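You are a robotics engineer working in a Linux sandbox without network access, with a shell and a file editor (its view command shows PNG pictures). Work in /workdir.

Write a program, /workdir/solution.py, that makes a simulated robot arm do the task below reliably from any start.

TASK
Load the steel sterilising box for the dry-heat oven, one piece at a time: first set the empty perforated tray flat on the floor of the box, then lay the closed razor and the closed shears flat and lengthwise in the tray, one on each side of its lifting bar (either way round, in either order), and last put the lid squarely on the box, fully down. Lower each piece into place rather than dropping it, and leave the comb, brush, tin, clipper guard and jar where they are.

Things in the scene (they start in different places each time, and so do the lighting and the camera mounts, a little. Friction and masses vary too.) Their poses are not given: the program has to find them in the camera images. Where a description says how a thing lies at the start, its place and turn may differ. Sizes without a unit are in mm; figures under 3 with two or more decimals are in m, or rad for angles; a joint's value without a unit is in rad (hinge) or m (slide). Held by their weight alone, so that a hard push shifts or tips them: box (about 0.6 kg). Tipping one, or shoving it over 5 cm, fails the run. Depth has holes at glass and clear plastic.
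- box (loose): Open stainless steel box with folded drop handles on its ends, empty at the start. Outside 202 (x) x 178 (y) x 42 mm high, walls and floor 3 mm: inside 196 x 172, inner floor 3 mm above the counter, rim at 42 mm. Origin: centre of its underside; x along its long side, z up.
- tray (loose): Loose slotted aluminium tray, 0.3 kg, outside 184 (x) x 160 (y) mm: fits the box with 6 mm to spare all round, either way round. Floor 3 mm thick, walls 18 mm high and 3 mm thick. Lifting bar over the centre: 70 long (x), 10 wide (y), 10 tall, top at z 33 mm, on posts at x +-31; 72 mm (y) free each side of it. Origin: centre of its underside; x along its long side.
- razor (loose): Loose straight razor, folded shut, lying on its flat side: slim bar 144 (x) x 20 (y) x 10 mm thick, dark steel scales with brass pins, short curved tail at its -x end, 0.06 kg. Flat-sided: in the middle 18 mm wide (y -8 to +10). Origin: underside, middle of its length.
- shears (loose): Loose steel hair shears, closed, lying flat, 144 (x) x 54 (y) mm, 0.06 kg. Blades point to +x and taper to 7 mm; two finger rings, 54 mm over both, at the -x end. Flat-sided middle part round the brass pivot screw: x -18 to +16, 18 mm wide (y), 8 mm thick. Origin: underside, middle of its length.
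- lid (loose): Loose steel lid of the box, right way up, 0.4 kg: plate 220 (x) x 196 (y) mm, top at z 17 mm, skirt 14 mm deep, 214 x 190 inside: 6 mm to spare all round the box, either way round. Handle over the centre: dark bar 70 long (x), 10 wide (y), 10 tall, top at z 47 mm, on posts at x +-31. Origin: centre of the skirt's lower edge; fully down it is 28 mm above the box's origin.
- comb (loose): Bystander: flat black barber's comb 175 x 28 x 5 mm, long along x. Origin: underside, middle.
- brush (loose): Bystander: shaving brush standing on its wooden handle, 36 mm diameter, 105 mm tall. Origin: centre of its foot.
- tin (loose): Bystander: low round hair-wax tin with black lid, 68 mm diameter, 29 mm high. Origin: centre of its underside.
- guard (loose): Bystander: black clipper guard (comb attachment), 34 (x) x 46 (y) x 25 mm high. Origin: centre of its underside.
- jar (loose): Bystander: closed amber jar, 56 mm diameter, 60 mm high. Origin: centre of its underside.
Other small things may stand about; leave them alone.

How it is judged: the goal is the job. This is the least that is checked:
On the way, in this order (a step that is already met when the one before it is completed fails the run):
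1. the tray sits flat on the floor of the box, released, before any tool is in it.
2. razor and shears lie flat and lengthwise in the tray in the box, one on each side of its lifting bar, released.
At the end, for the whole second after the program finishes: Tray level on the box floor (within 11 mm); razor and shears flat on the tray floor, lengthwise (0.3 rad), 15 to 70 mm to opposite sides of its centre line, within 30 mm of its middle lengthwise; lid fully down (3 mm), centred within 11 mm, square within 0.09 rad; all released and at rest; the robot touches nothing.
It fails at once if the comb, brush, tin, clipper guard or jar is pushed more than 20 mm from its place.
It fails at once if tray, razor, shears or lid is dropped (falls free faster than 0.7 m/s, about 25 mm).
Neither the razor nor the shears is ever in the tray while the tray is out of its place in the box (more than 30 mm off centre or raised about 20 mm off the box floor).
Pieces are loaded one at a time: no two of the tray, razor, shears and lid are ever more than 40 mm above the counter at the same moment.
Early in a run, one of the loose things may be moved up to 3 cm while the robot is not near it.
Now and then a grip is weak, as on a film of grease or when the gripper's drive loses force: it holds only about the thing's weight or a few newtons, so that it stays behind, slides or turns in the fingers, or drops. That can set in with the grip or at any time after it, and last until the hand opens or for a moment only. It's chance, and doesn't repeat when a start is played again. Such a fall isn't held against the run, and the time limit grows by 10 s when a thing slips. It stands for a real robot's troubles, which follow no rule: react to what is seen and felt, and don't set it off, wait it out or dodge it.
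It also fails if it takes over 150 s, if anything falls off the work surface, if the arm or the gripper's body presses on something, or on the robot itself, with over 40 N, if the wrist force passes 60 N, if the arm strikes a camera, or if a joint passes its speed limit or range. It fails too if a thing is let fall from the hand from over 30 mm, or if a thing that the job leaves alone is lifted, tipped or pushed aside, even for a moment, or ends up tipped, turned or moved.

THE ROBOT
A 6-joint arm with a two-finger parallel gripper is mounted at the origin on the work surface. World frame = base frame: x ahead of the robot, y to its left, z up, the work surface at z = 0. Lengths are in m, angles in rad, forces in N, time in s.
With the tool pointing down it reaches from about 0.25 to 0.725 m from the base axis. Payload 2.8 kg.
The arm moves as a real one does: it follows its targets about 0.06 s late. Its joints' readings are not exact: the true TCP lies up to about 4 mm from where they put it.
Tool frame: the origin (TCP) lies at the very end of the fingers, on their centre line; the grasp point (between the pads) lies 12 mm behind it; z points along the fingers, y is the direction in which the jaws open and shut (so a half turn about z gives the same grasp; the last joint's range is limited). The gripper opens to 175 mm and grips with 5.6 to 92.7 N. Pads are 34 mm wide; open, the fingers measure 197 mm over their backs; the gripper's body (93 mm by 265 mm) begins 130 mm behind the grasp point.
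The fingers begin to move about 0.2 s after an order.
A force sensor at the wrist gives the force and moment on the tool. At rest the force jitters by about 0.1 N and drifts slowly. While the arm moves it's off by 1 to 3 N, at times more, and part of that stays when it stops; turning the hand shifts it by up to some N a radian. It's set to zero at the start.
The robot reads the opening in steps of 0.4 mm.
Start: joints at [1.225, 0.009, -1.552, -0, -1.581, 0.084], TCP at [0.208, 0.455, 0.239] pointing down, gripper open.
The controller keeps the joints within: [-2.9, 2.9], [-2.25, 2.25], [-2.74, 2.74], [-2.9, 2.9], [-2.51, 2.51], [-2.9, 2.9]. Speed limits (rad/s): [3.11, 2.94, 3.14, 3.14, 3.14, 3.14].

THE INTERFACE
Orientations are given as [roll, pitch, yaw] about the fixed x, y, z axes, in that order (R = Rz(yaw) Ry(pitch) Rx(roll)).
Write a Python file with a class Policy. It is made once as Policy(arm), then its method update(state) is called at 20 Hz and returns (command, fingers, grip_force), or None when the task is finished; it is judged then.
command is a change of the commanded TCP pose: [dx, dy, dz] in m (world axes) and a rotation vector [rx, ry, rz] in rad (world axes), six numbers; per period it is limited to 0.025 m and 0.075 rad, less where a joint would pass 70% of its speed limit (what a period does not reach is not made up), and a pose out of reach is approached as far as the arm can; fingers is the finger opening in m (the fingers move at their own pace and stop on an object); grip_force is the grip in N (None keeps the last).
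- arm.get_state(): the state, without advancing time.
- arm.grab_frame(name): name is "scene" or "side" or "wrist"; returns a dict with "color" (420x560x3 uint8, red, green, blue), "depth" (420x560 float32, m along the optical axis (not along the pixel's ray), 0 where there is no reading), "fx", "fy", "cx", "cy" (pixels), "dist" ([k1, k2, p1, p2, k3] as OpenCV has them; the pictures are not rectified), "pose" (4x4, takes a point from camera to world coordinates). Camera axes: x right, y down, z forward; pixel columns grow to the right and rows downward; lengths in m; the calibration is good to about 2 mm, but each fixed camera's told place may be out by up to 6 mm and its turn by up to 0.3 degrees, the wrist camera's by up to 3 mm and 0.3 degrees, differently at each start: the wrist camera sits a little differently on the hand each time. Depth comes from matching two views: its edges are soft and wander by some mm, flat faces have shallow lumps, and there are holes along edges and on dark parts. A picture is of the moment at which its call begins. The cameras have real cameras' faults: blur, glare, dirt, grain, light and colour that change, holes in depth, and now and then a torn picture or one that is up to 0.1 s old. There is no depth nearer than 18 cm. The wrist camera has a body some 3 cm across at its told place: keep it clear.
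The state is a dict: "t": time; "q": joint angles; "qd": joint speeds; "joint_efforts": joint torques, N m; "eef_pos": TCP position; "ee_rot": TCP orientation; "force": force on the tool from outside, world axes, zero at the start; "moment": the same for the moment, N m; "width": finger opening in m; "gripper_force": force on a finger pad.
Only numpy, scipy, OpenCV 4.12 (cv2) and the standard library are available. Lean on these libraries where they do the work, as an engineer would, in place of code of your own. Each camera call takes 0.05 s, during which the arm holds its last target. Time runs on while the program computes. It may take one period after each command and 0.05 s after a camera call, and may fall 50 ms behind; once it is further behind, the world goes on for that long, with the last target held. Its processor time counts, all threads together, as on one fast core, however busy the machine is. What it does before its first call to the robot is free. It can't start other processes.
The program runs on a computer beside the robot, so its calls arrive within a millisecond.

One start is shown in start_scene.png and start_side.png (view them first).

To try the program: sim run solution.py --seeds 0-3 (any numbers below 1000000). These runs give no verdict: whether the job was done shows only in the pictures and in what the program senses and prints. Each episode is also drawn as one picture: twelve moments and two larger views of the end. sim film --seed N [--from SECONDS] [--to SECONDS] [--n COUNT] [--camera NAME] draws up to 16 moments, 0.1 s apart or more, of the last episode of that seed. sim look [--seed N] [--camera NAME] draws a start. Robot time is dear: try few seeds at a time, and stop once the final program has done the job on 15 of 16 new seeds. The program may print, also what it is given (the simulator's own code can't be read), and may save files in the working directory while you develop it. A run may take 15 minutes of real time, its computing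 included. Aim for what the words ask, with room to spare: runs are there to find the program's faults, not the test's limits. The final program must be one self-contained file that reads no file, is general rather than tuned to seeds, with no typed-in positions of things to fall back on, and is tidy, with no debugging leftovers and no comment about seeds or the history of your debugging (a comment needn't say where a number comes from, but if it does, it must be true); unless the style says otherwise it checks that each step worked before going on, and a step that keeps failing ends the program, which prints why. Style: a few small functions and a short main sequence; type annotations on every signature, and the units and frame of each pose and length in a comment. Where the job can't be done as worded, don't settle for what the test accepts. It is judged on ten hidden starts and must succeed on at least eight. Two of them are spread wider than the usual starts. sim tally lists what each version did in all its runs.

View /workdir/start_scene.png

View /workdir/start_side.png

```bash
cd /workdir; ls -la; sim --help; sim run --help; sim look --help; sim film --help; nproc; python3 -c "import numpy,scipy,cv2;print(numpy.__version__,scipy.__version__,cv2.__version__)"; python3 -c "import matplotlib"
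```

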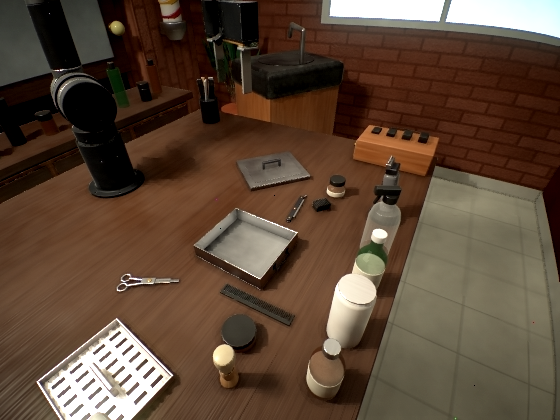

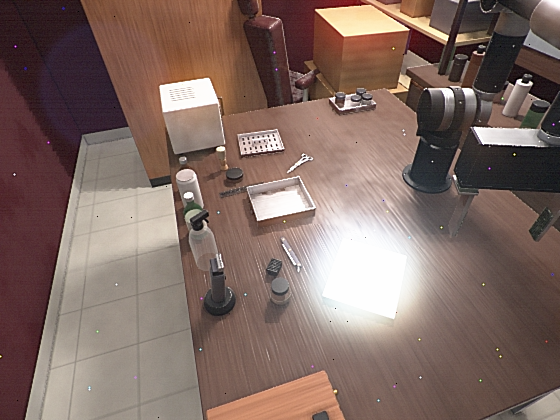

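```text
total 680
drwxr-xr-x  3 agent agent   4096 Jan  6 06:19 .
drwxr-xr-x 23 root  root    4096 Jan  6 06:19 ..
drwxr-xr-x  2 agent agent   4096 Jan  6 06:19 pics
-rw-r--r--  1 agent agent 308710 Jan  1  1970 start_scene.png
-rw-r--r--  1 agent agent 370566 Jan  1  1970 start_side.png
usage: sim [-h] {run,look,film,tally} ...

positional arguments:
  {run,look,film,tally}

options:
  -h, --help            show this help message and exit
usage: sim run [-h] [--seeds SEEDS] [--film] program

positional arguments:
  program

options:
  -h, --help     show this help message and exit
  --seeds SEEDS
  --film
usage: sim look [-h] [--seed SEED] [--camera CAMERA]

options:
  -h, --help       show this help message and exit
  --seed SEED
  --camera CAMERA
usage: sim film [-h] [--seed SEED] [--from START] [--to STOP] [--n N]
                [--camera CAMERA]

options:
  -h, --help       show this help message and exit
  --seed SEED
  --from START
  --to STOP
  --n N
  --camera CAMERA
4
2.3.5 1.16.1 4.12.0
Traceback (most recent call last):
  File "<string>", line 1, in <module>
    import matplotlib
ModuleNotFoundError: No module named 'matplotlib'
```

```bash
cd /workdir; for s in 1 2 3 4 5 6; do sim look --seed $s; done; sim look --seed 1 --camera wrist; ls pics; sim tally
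```

```text
picture: /workdir/pics/look_1.png
picture: /workdir/pics/look_2.png
picture: /workdir/pics/look_3.png
picture: /workdir/pics/look_4.png
picture: /workdir/pics/look_5.png
picture: /workdir/pics/look_6.png
picture: /workdir/pics/look_7.png
look_1.png
look_2.png
look_3.png
look_4.png
look_5.png
look_6.png
look_7.png
no runs yet
```

```bash
cd /workdir; python3 -c "
import cv2,numpy as np
im=[cv2.imread(f'pics/look_{i}.png') for i in range(1,8)]
print([i.shape for i in im])
cv2.imwrite('m.png',np.vstack([np.hstack(im[0:3]),np.hstack(im[3:6])]))"
```

View /workdir/m.png

View /workdir/pics/look_7.png

```text
[(420, 560, 3), (420, 560, 3), (420, 560, 3), (420, 560, 3), (420, 560, 3), (420, 560, 3), (420, 560, 3)]
```

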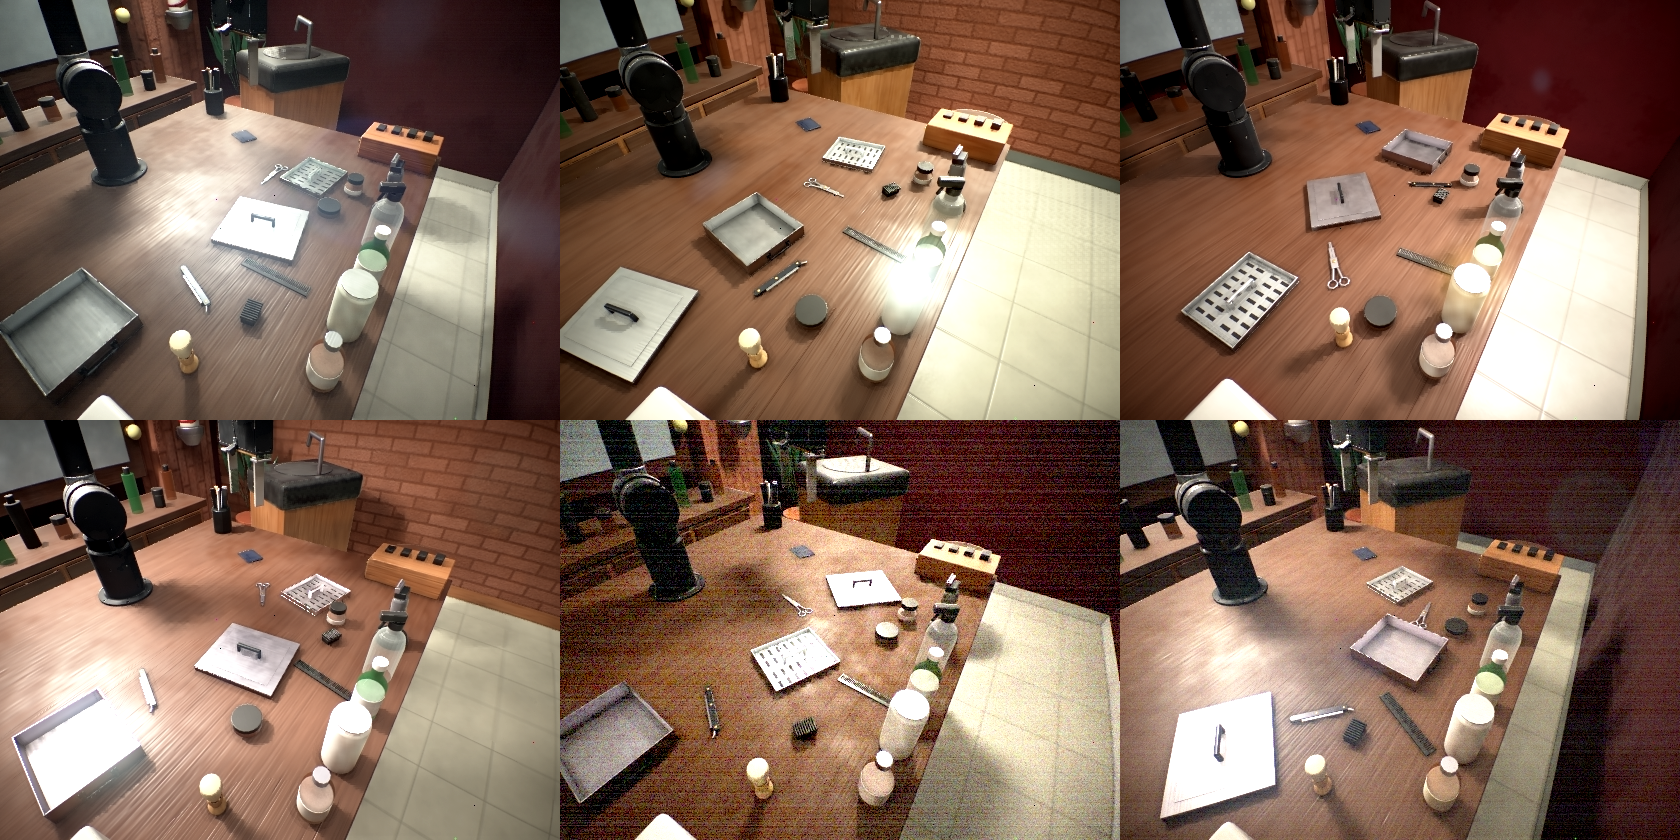

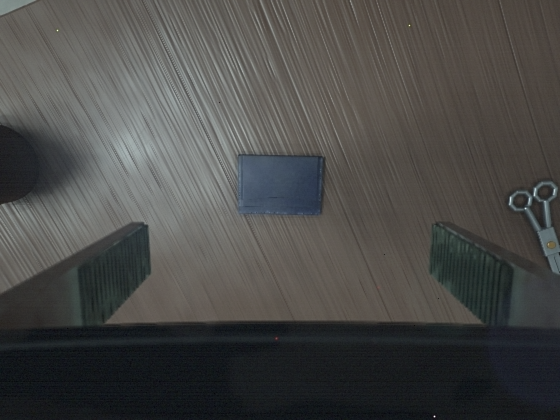

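```bash
cd /workdir; mkdir -p d; cat > probe.py <<'E'
import pickle, numpy as np, time
class Policy:
    def __init__(s, arm): s.arm=arm
    def update(s, st):
        np.set_printoptions(precision=4,suppress=True)
        print(st)
        o={}
        for n in ("scene","side","wrist"):
            f=s.arm.grab_frame(n); o[n]=f
            print(n,{k:v for k,v in f.items() if k not in("color","depth")})
        o['st']=st
        pickle.dump(o,open(f'/workdir/d/p{time.time():.0f}.pkl','wb'))
        return None
E
sim run probe.py --seeds 1; ls d
```

```text
seed 1: ran (1.45 s)
  peaks (forces smoothed over 0.04 s; joint_speed as a share of its limit): {'wrist_N': 0.05, 'joint_speed': 0.0}
  printed:
    {'t': 0.0, 'q': array([ 1.2246,  0.0089, -1.553 ,  0.0001, -1.5809,  0.0836]), 'qd': array([-0.0003,  0.0003, -0.0013, -0.0006,  0.0015,  0.0012]), 'joint_efforts': array([  0.0101, -33.9808,  25.6741,  -1.2027,   0.0202,   0.0096]), 'eef_pos': array([0.2082, 0.4542, 0.2379]), 'ee_rot': array([3.1416, 0.0012, 1.141 ]), 'force': array([0., 0., 0.]), 'moment': array([0.01  , 0.0067, 0.0038]), 'gripper_force': 0.0, 'width': 0.17477700000000002}
    scene {'fx': 285.3025, 'fy': 284.13, 'cx': 263.12875, 'cy': 215.7475, 'dist': array([ 0.023, -0.038,  0.   ,  0.   ,  0.   ]), 'pose': array([[ 0.8424,  0.3566, -0.4039,  0.8989],
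           [ 0.5388, -0.5471,  0.6406, -0.4653],
           [ 0.0074, -0.7573, -0.653 ,  0.5468],
           [ 0.    ,  0.    ,  0.    ,  1.    ]])}
    side {'fx': 341.50375, 'fy': 341.02250000000004, 'cx': 284.65375, 'cy': 210.17375, 'dist': array([-0.0514,  0.0587, -0.0005,  0.0008, -0.0193]), 'pose': array([[-0.9562,  0.2154, -0.198 ,  0.8139],
           [ 0.2921,  0.6663, -0.6861,  0.8272],
           [-0.0159, -0.7139, -0.7001,  0.8416],
           [ 0.    ,  0.    ,  0.    ,  1.    ]])}
    wrist {'fx': 394.35375, 'fy': 394.35375, 'cx': 279.8325, 'cy': 211.03125, 'dist': array([0.1409, 0.    , 0.    , 0.    , 0.    ]), 'pose': array([[ 0.9085, -0.4097, -0.0827,  0.2302],
           [-0.4179, -0.8905, -0.1798,  0.5216],
           [ 0.    ,  0.1979, -0.9802,  0.4801],
           [ 0.    ,  0.    ,  0.    ,  1.    ]])}
1 run
p1799216427.pkl
```

```bash
cd /workdir; cat > ut.py <<'E'
import cv2,numpy as np,pickle
def cloud(f):
    K=np.array([[f['fx'],0,f['cx']],[0,f['fy'],f['cy']],[0,0,1]])
    uv=np.stack(np.meshgrid(np.arange(560),np.arange(420)),-1).astype(np.float32)
    n=cv2.undistortPoints(uv.reshape(-1,1,2),K,np.asarray(f['dist'])).reshape(420,560,2)
    P=np.dstack([n,np.ones((420,560))])*f['depth'][...,None]
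    return P@f['pose'][:3,:3].T+f['pose'][:3,3]
def cm(z,lo,hi,bad=None):
    im=cv2.applyColorMap(np.clip((np.nan_to_num(z)-lo)/(hi-lo)*255,0,255).astype(np.uint8),cv2.COLORMAP_TURBO)
    if bad is not None: im[bad]=0
    return im
E
python3 -c "
from ut import *
import glob
o=pickle.load(open(glob.glob('d/p*')[0],'rb'))
r=[];r2=[]
H=np.full((800,500),np.nan)
for n in ('scene','side','wrist'):
    f=o[n];P=cloud(f);r.append(np.vstack([f['color'][...,::-1],cm(P[...,2],-.01,.05,f['depth']==0)]))
    if n!='wrist':
        p=P[f['depth']>0];p=p[np.argsort(p[:,2])];i=((0.8-p[:,1])/.004).astype(int);j=((p[:,0]+.1)/.004).astype(int);k=(i>=0)&(i<400)&(j>=0)&(j<280)
        H=np.full((400,280),np.nan);H[i[k],j[k]]=p[k,2];r2.append(cv2.resize(cm(H,0,.3,np.isnan(H)),None,fx=2,fy=2,interpolation=0))
cv2.imwrite('m.png',np.hstack(r));cv2.imwrite('m2.png',np.hstack(r2))"
```

View /workdir/m.png

View /workdir/m2.png

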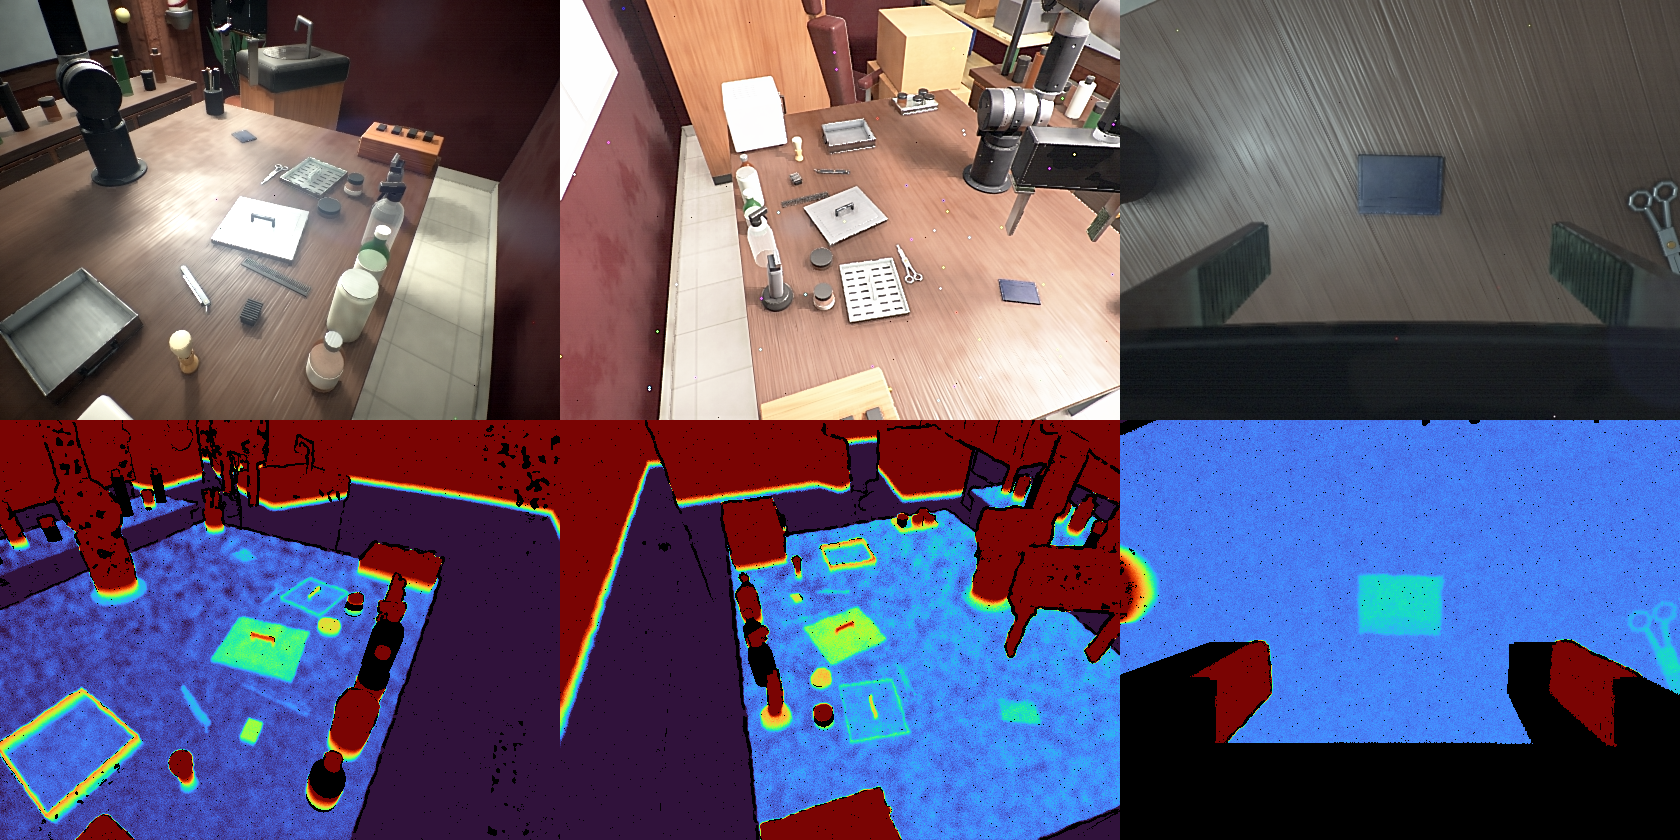

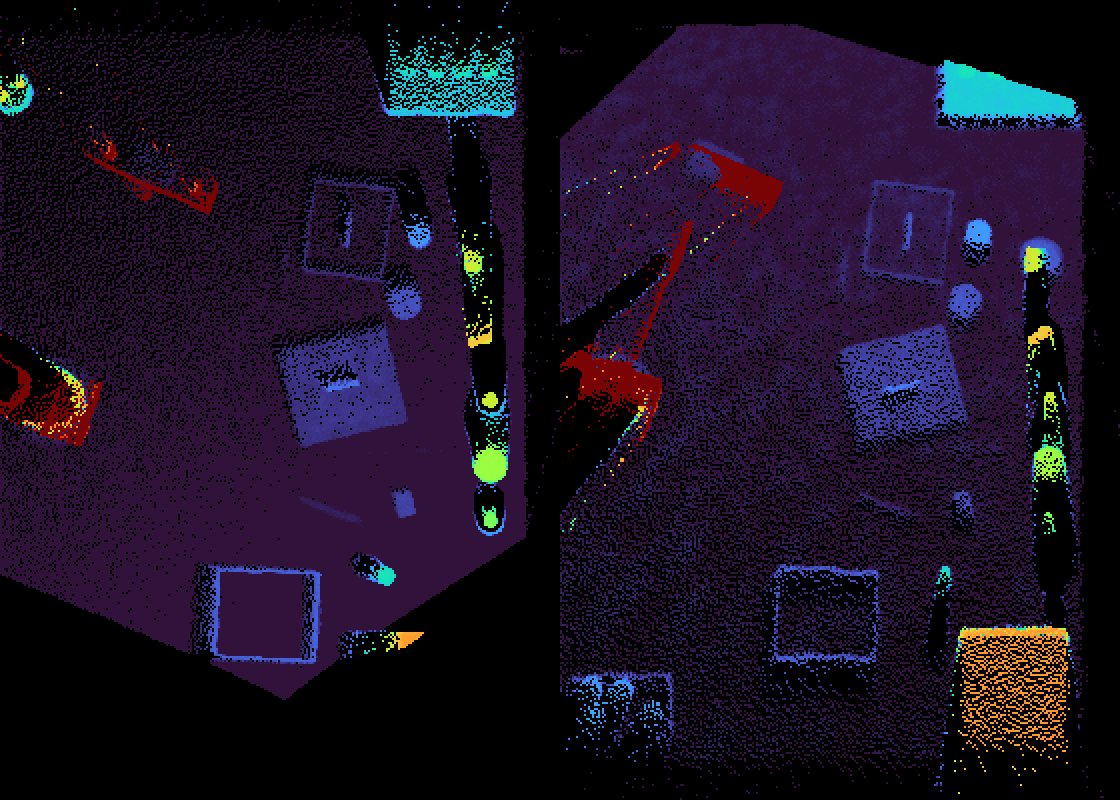

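```bash
cd /workdir; cat > probe.py <<'E'
import pickle, numpy as np, time
from scipy.spatial.transform import Rotation as R
class Policy:
    def __init__(s, arm): s.arm=arm; s.g=s.main(); s.w=0.175; s.log=[]
    def update(s, st):
        s.st=st; s.log.append(st)
        c=next(s.g,None)
        return None if c is None else (c,s.w,None)
    def go(s,r,a,z,yaw):
        p=s.st['eef_pos']; r0=np.hypot(*p[:2]); a0=np.arctan2(p[1],p[0]); y0=s.st['ee_rot'][2]
        A=np.array([r0,a0,p[2],y0]);B=np.array([r,a,z,yaw])
        n=int(max(np.linalg.norm((B-A)[:3]*[1,r,1])/0.4,abs(yaw-y0)/1.2,.3)*1.5*20)+1
        f=lambda v:np.array([v[0]*np.cos(v[1]),v[0]*np.sin(v[1]),v[2],0,0,v[3]])
        prev=f(A)
        for i in range(1,n+1):
            u=i/n;c=f(A+(B-A)*u*u*(3-2*u)); yield c-prev; prev=c
        for i in range(7):
            yield np.zeros(6)
            if a==0: print(np.round((s.st['eef_pos']-c[:3])*1e3,2),np.round(s.st['ee_rot'],4),np.round(s.st['force'],2))
    def main(s):
        o=[]
        s.fx=[s.arm.grab_frame(n) for n in('scene','side')]
        s.w=0.04
        for r,a,z in [(.52,.75,.3),(.52,.375,.3),(.52,0,.3),(.52,-.375,.3),(.52,-.75,.3),(.57,-.72,.13),(.55,0,.13)]:
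            yield from s.go(r,a,z,a)
            o.append(([s.arm.grab_frame('wrist') for _ in range(2)],s.st))
        pickle.dump((o,s.fx,s.log),open(f'/workdir/d/s{time.time():.3f}.pkl','wb'))
E
sim run probe.py --seeds 4-6; ls d
```

```text
seed 4: ran (10.6 s)
  peaks (forces smoothed over 0.04 s; joint_speed as a share of its limit): {'wrist_N': 3.66, 'joint_speed': 0.25}
  printed:
    [ 0.16 -0.49 -0.34] [-3.1416e+00  3.0000e-04 -7.0000e-04] [ 1.   -2.1  -0.02]
    [ 0.4  -0.81  0.01] [-3.1415e+00 -4.0000e-04 -1.4000e-03] [ 1.09  1.13 -0.02]
    [ 0.63 -0.6   0.34] [-3.1414e+00 -1.1000e-03 -1.0000e-03] [ 0.59  0.28 -0.03]
    [ 0.82 -0.24  0.62] [-3.1414e+00 -1.7000e-03 -4.0000e-04] [0.54 0.68 0.02]
    [0.97 0.09 0.83] [-3.1413e+00 -2.1000e-03  2.0000e-04] [0.79 0.91 0.03]
    [1.07 0.27 0.98] [-3.1413e+00 -2.4000e-03  6.0000e-04] [ 0.53  0.87 -0.45]
    [1.15 0.38 1.09] [-3.1413e+00 -2.6000e-03  6.0000e-04] [0.53 0.75 0.09]
    [-0.13  1.31  0.3 ] [-3.1414e+00 -6.0000e-04  3.1000e-03] [0.45 2.32 0.23]
    [-0.18  1.33  0.25] [-3.1414e+00 -5.0000e-04  3.0000e-03] [0.34 1.21 0.27]
    [-0.18  1.28  0.24] [-3.1414e+00 -5.0000e-04  2.8000e-03] [0.43 0.28 0.15]
    [-0.19  1.11  0.24] [-3.1414e+00 -5.0000e-04  2.4000e-03] [0.02 0.56 0.3 ]
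    [-0.2   0.85  0.24] [-3.1414e+00 -5.0000e-04  1.8000e-03] [0.44 0.31 0.48]
    [-0.2   0.57  0.25] [-3.1415e+00 -5.0000e-04  1.3000e-03] [0.39 0.5  0.51]
    [-0.19  0.35  0.24] [-3.1414e+00 -5.0000e-04  9.0000e-04] [0.11 0.64 0.49]
seed 5: ran (10.6 s)
  peaks (forces smoothed over 0.04 s; joint_speed as a share of its limit): {'wrist_N': 3.75, 'joint_speed': 0.25}
  printed:
    [ 0.1  -0.48 -0.47] [ 3.1416e+00  6.0000e-04 -7.0000e-04] [ 0.26 -3.34 -0.47]
    [ 0.34 -0.81 -0.15] [-3.1415e+00 -1.0000e-04 -1.4000e-03] [ 0.18  0.4  -0.27]
    [ 0.56 -0.6   0.19] [-3.1414e+00 -8.0000e-04 -1.0000e-03] [ 0.4  -0.84 -0.54]
    [ 0.76 -0.24  0.48] [-3.1414e+00 -1.3000e-03 -4.0000e-04] [ 0.6  -0.46 -0.36]
    [0.91 0.08 0.7 ] [-3.1413e+00 -1.8000e-03  2.0000e-04] [ 0.23 -0.02 -0.3 ]
    [1.   0.26 0.84] [-3.1413e+00 -2.1000e-03  5.0000e-04] [ 0.39  0.03 -0.52]
    [1.09 0.38 0.96] [-3.1413e+00 -2.3000e-03  8.0000e-04] [ 0.56 -0.14 -0.25]
    [-0.02  1.21  0.26] [-3.1414e+00 -6.0000e-04  3.0000e-03] [0.64 1.09 0.05]
    [-0.06  1.22  0.22] [-3.1414e+00 -5.0000e-04  2.9000e-03] [ 0.44  0.4  -0.08]
    [-0.06  1.18  0.2 ] [-3.1414e+00 -5.0000e-04  2.7000e-03] [ 0.55 -0.61 -0.14]
    [-0.07  1.01  0.21] [-3.1415e+00 -5.0000e-04  2.3000e-03] [ 0.47 -0.29 -0.02]
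    [-0.07  0.74  0.2 ] [-3.1415e+00 -5.0000e-04  1.8000e-03] [ 0.2  -0.39  0.03]
    [-0.06  0.48  0.22] [-3.1415e+00 -5.0000e-04  1.2000e-03] [ 0.6  -0.24  0.25]
    [-0.08  0.25  0.2 ] [-3.1415e+00 -5.0000e-04  8.0000e-04] [ 0.7  -0.34  0.1 ]
seed 6: ran (10.6 s)
  peaks (forces smoothed over 0.04 s; joint_speed as a share of its limit): {'wrist_N': 3.75, 'joint_speed': 0.25}
  printed:
    [ 0.1  -0.49 -0.44] [-3.1416e+00  5.0000e-04 -8.0000e-04] [-0.17 -2.89  0.29]
    [ 0.33 -0.81 -0.11] [-3.1415e+00 -1.0000e-04 -1.4000e-03] [0.15 0.58 0.24]
    [ 0.56 -0.61  0.22] [-3.1414e+00 -8.0000e-04 -1.1000e-03] [ 0.33 -0.73  0.13]
    [ 0.75 -0.24  0.52] [-3.1414e+00 -1.4000e-03 -4.0000e-04] [ 0.29 -0.7  -0.22]
    [0.9  0.07 0.73] [-3.1413e+00 -1.8000e-03  2.0000e-04] [ 0.25 -0.4   0.07]
    [1.   0.26 0.88] [-3.1413e+00 -2.1000e-03  5.0000e-04] [ 0.11 -0.51 -0.18]
    [1.08 0.36 1.  ] [-3.1413e+00 -2.4000e-03  7.0000e-04] [ 0.03 -0.37 -0.15]
    [-0.04  1.23  0.25] [-3.1414e+00 -6.0000e-04  3.0000e-03] [-0.08  0.74  0.19]
    [-0.1   1.23  0.19] [-3.1414e+00 -5.0000e-04  2.9000e-03] [0.07 0.33 0.06]
    [-0.1   1.19  0.2 ] [-3.1415e+00 -5.0000e-04  2.7000e-03] [ 0.28 -0.44  0.27]
    [-0.1   1.03  0.2 ] [-3.1414e+00 -5.0000e-04  2.3000e-03] [ 0.23 -0.52  0.17]
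    [-0.1   0.78  0.19] [-3.1415e+00 -5.0000e-04  1.8000e-03] [ 0.25 -0.51  0.01]
    [-0.11  0.52  0.19] [-3.1414e+00 -5.0000e-04  1.3000e-03] [ 0.07 -0.49  0.09]
    [-0.11  0.28  0.18] [-3.1415e+00 -4.0000e-04  8.0000e-04] [ 0.12 -0.79  0.1 ]
seed 4 drawn, picture: /workdir/pics/film_4_4.png
seed 5 drawn, picture: /workdir/pics/film_4_5.png
seed 6 drawn, picture: /workdir/pics/film_4_6.png
3 run
p1799216427.pkl
s1799216544.534.pkl
s1799216544.999.pkl
s1799216545.123.pkl
```

```bash
cd /workdir; python3 -c "
from ut import *
import glob
for k,fn in enumerate(sorted(glob.glob('d/s*'))):
  o,fx,log=pickle.load(open(fn,'rb'))
  r=[]
  for i in (0,2,4,5,6):
    f=o[i][0][0];P=cloud(f);r.append(np.vstack([f['color'][:340,:,::-1],cm(P[...,2],-.01,.05,f['depth']==0)[:340]]))
  H=np.full((750,500),np.nan)
  p=np.vstack([cloud(x[0][0])[x[0][0]['depth']>0.3] for x in o[:5]]);p=p[np.argsort(p[:,2])];i=((0.75-p[:,1])/.002).astype(int);j=((p[:,0])/.002).astype(int);m=(i>=0)&(i<750)&(j>=0)&(j<500)
  H[i[m],j[m]]=p[m,2]; r.append(cv2.resize(cm(H,-.01,.05,np.isnan(H))[35:715],(560,680)))
  cv2.imwrite(f'm{k}.png',np.vstack([np.hstack(r[:3]),np.hstack(r[3:])]))"
```

View /workdir/m0.png

View /workdir/m1.png

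View /workdir/m2.png

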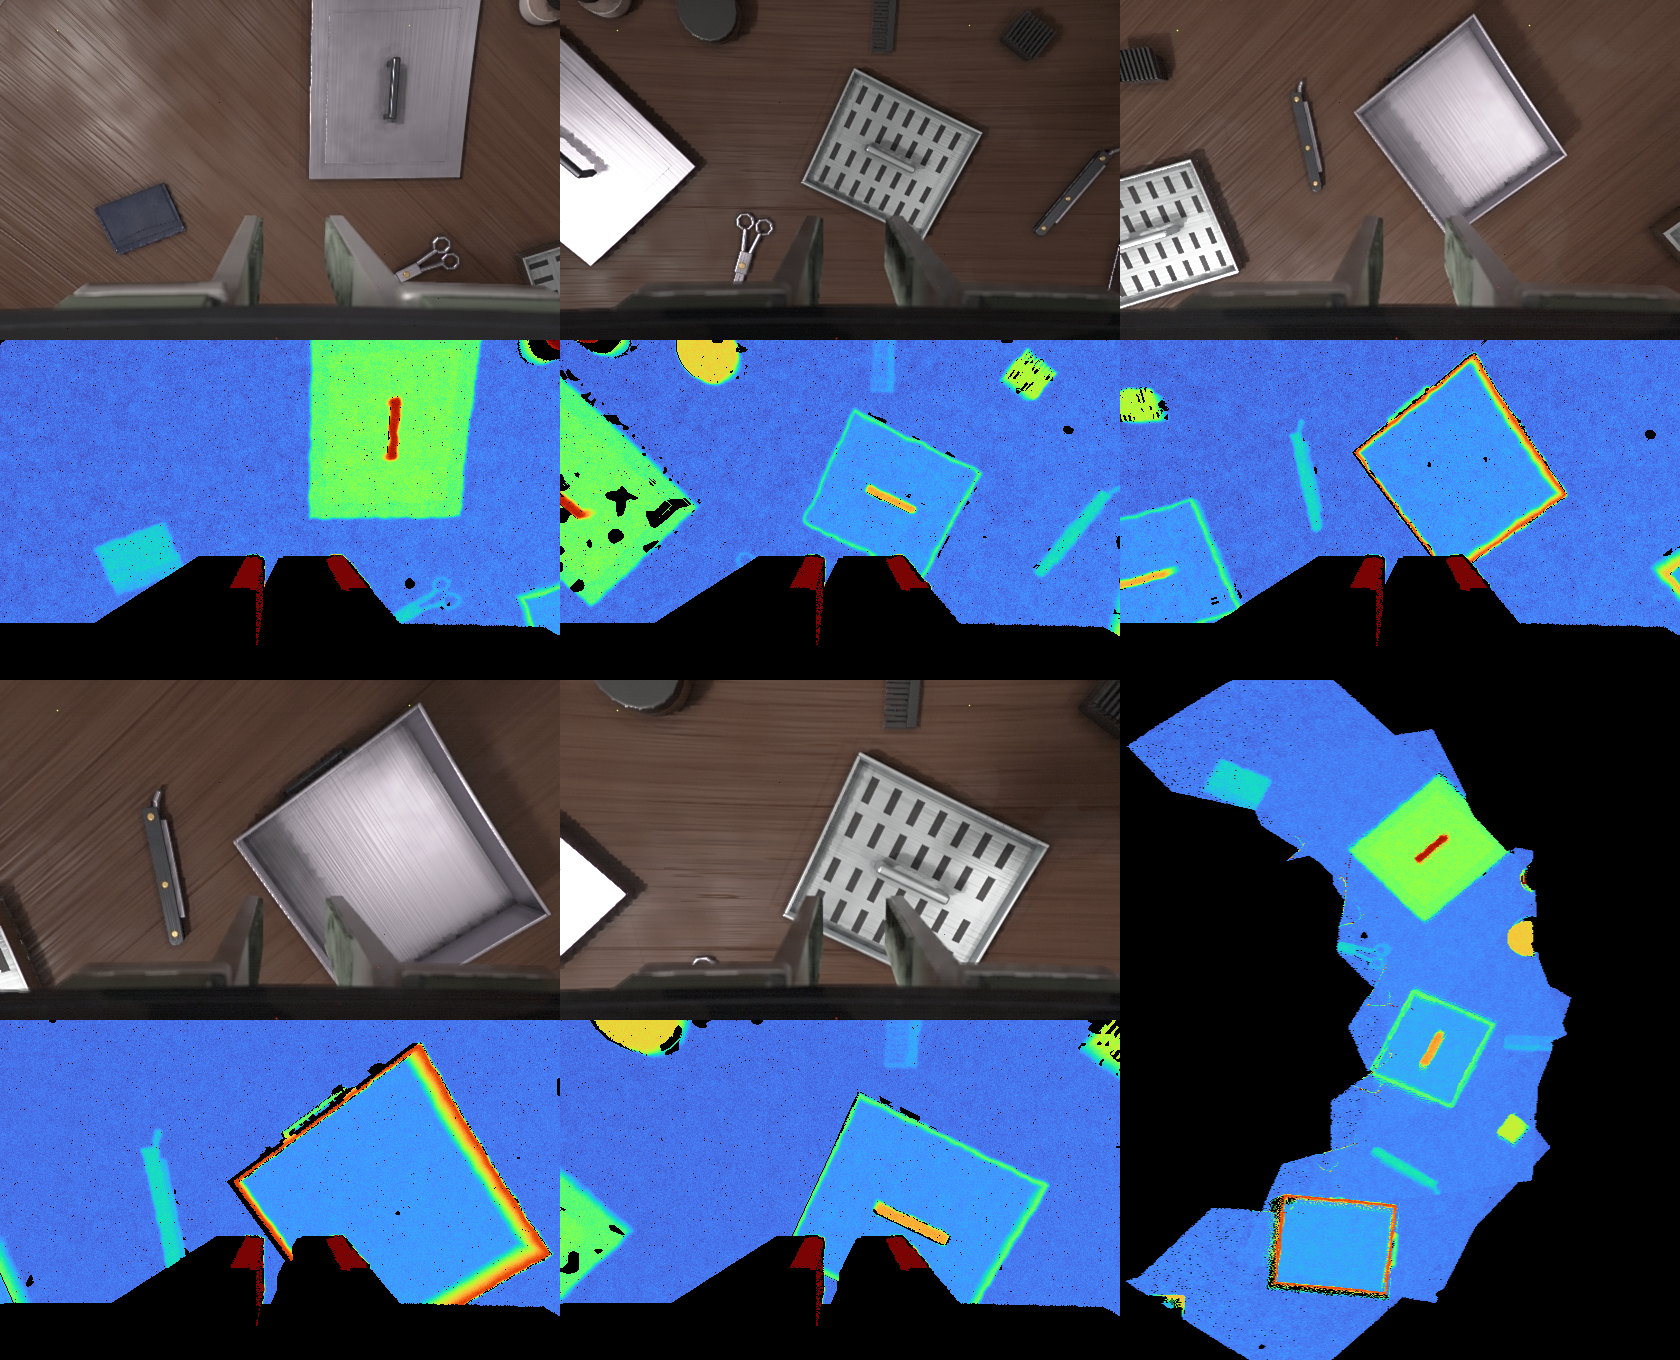

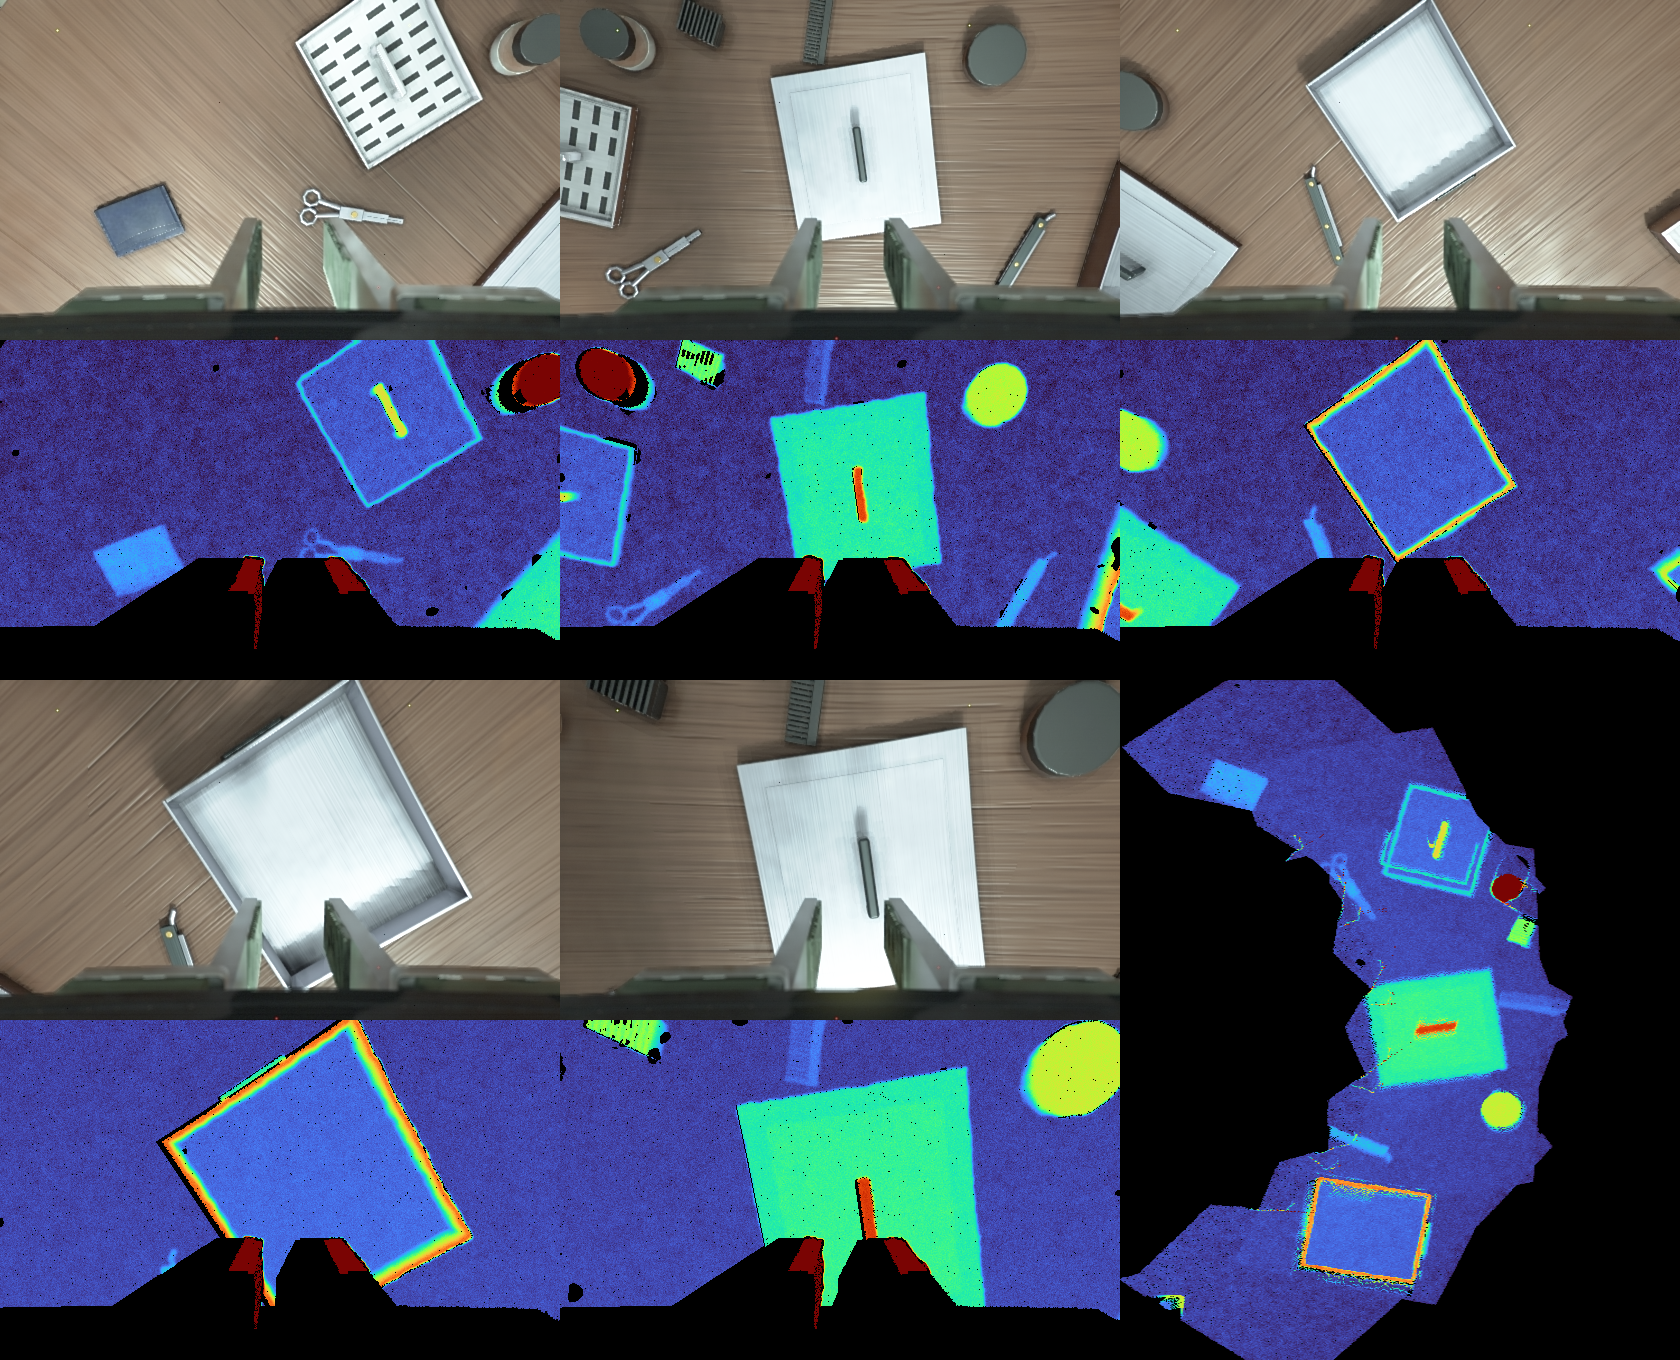

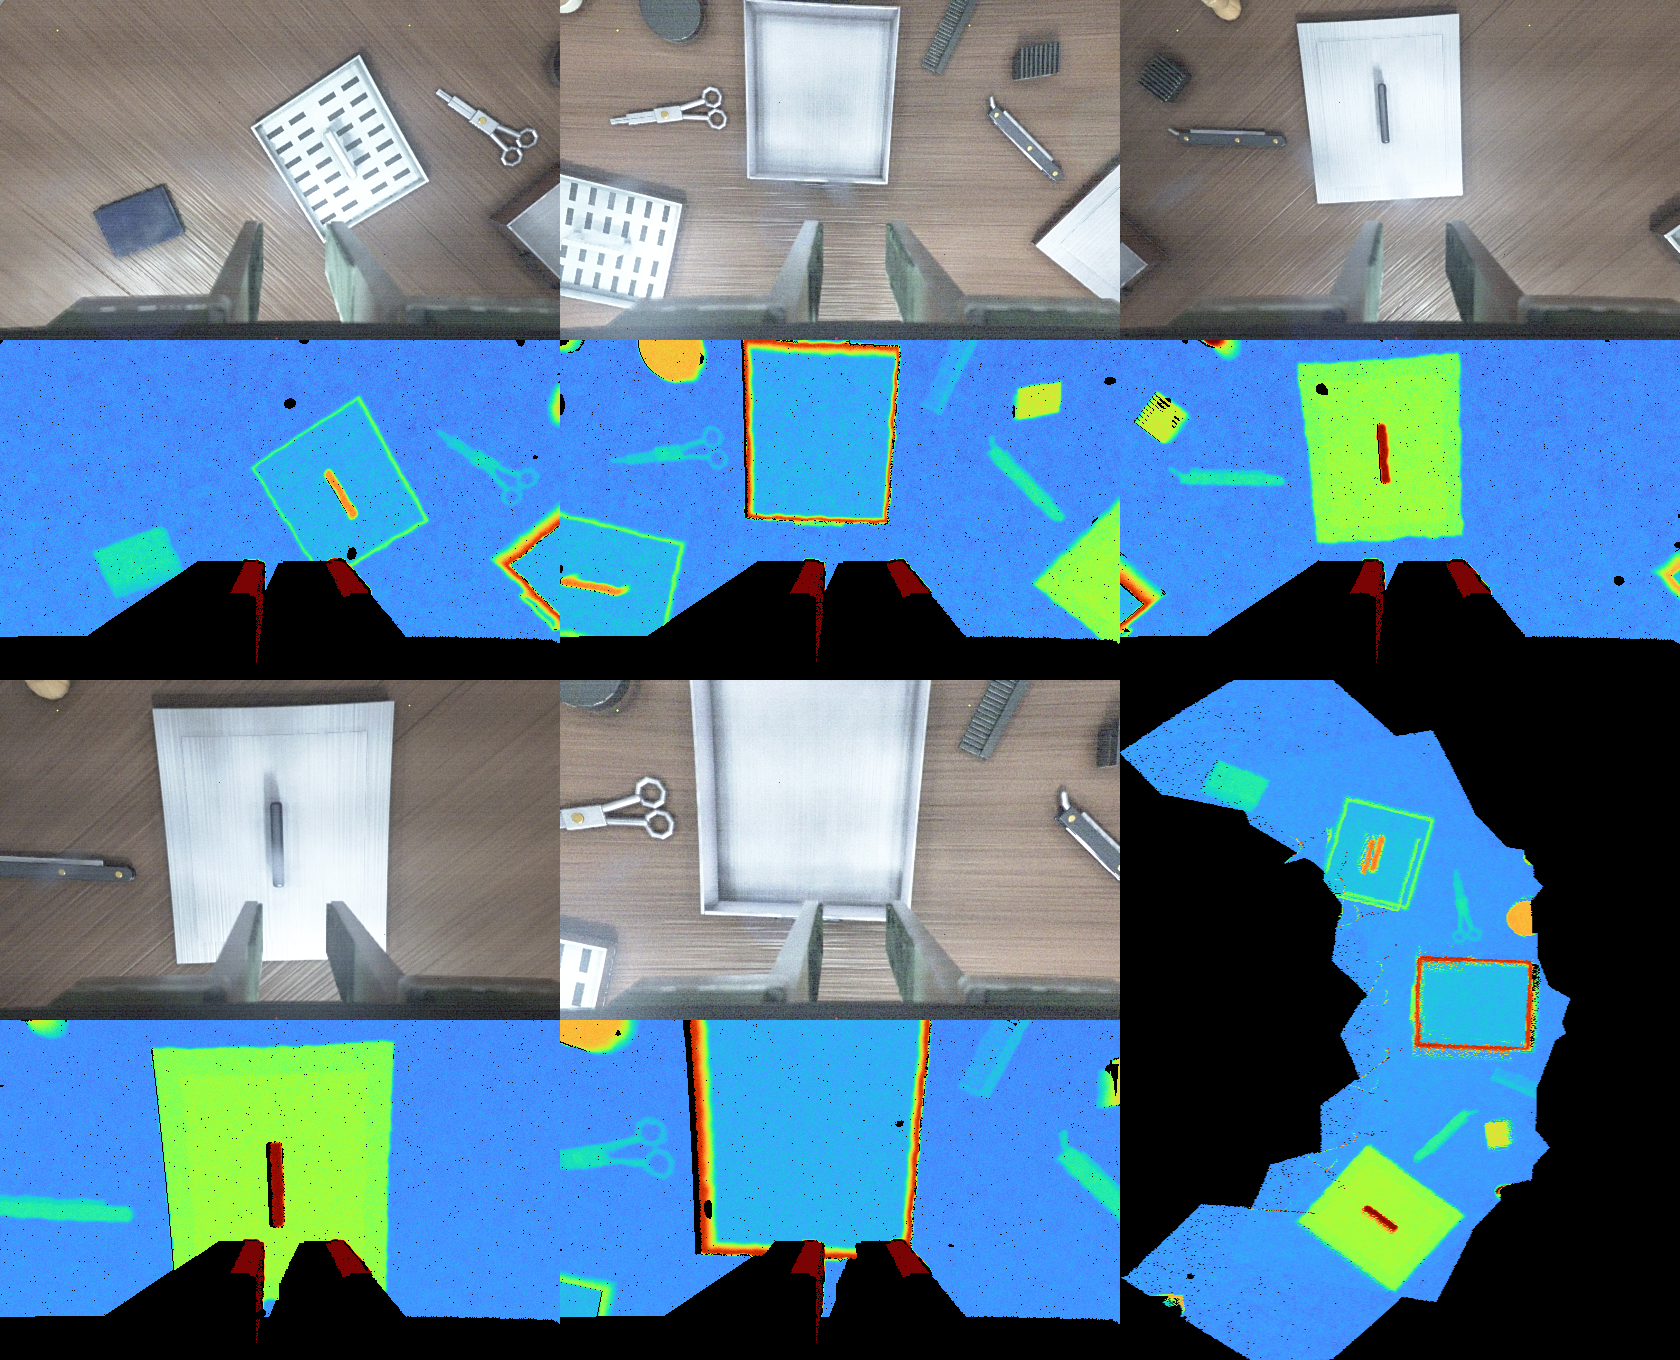

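```bash
cd /workdir; cat > t1.py <<'E'
from ut import *
import glob
from scipy.spatial.transform import Rotation as R
from scipy.interpolate import griddata
fs=sorted(glob.glob('d/s*'))
o,fx,log=pickle.load(open(fs[2],'rb'))
print([(round(s['t'],2),round(s['width'],3)) for s in log[:45:3]])
f=o[2][0][0];P=cloud(f);out=[]
for a,b in (((165,107),(51,121)),((430,99),(499,178))):
    z0=np.median(P[150:200,340:400,2]);A=P[a[1],a[0]];B=P[b[1],b[0]];c=(A+B)/2;e=(B-A)[:2];print(np.linalg.norm(e));e/=np.linalg.norm(e);n=np.array([-e[1],e[0]])
    X,Y=np.meshgrid(np.arange(-90,90,.2),np.arange(40,-40,-.2));W=np.dstack([c[0]+(X*e[0]+Y*n[0])/1e3,c[1]+(X*e[1]+Y*n[1])/1e3,np.full(X.shape,z0+.007)])
    C=(W-f['pose'][:3,3])@f['pose'][:3,:3];K=np.array([[f['fx'],0,f['cx']],[0,f['fy'],f['cy']],[0,0,1]])
    uv=cv2.projectPoints(C.reshape(-1,3),np.zeros(3),np.zeros(3),K,f['dist'])[0].reshape(*X.shape,2).astype(np.float32)
    im=cv2.remap(f['color'][...,::-1].copy(),uv,None,cv2.INTER_CUBIC);z=cm(cv2.remap((P[...,2]-z0).astype(np.float32),uv,None,0),-.002,.012)
    for i in (im,z):
        i[::50,:]=i[::50,:]//2;i[:,::50]=i[:,::50]//2;i[200]=255;i[:,450]=255
    out.append(np.hstack([im,z]))
cv2.imwrite('m.png',np.vstack(out))
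for fn in fs:
  o,_,_=pickle.load(open(fn,'rb'));f=o[3][0][0];st=o[3][1];p=cloud(f)[(f['depth']>0)&(f['depth']<.3)]
  t=(p-st['eef_pos'])@R.from_euler('xyz',st['ee_rot']).as_matrix()*1e3
  for z in range(0,-70,-10):
    k=(t[:,2]<z+5)&(t[:,2]>z-5)&(t[:,1]>0)
    if k.sum():print(z,np.percentile(t[k,0],[2,98]).round(1),np.percentile(t[k,1],[2,98]).round(1))
E
python3 t1.py
```

View /workdir/m.png

```text
[(0.0, 0.175), (0.25, 0.175), (0.4, 0.159), (0.55, 0.123), (0.7, 0.085), (0.85, 0.048), (1.0, 0.04), (1.15, 0.04), (1.3, 0.04), (1.55, 0.04), (1.7, 0.04), (1.85, 0.04), (2.0, 0.04), (2.15, 0.04), (2.3, 0.04)]
0.14281362738694073
0.13760379142970983
0 [12.5 18.2] [21.1 35. ]
-10 [15.  19.1] [20.5 32.7]
-20 [15.4 19.3] [20.5 32.4]
-30 [14.9 19.1] [20.1 33.2]
-40 [17.  18.5] [20.  30.9]
-50 [16.3 18.7] [20.1 32.5]
-60 [16.5 19. ] [20.5 31.6]
0 [10.7 16.6] [19.6 34.5]
-10 [12.2 16.9] [19.4 33.6]
-20 [12.1 17.1] [19.3 33.8]
-30 [12.1 17.3] [19.6 33.7]
-40 [10.7 17.2] [19.6 36.1]
-50 [13.7 17. ] [20.  33.2]
-60 [14.5 16.9] [19.8 31.3]
0 [11.9 15.3] [20.5 33.3]
-10 [ 7.5 16.6] [20.4 37.7]
-20 [14.2 16.4] [20.7 31.8]
-30 [12.9 16.4] [20.4 34.1]
-40 [12.4 16.8] [20.5 34.1]
-50 [13.8 16.6] [20.3 32.5]
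-60 [14.3 16.2] [20.6 31.7]
```

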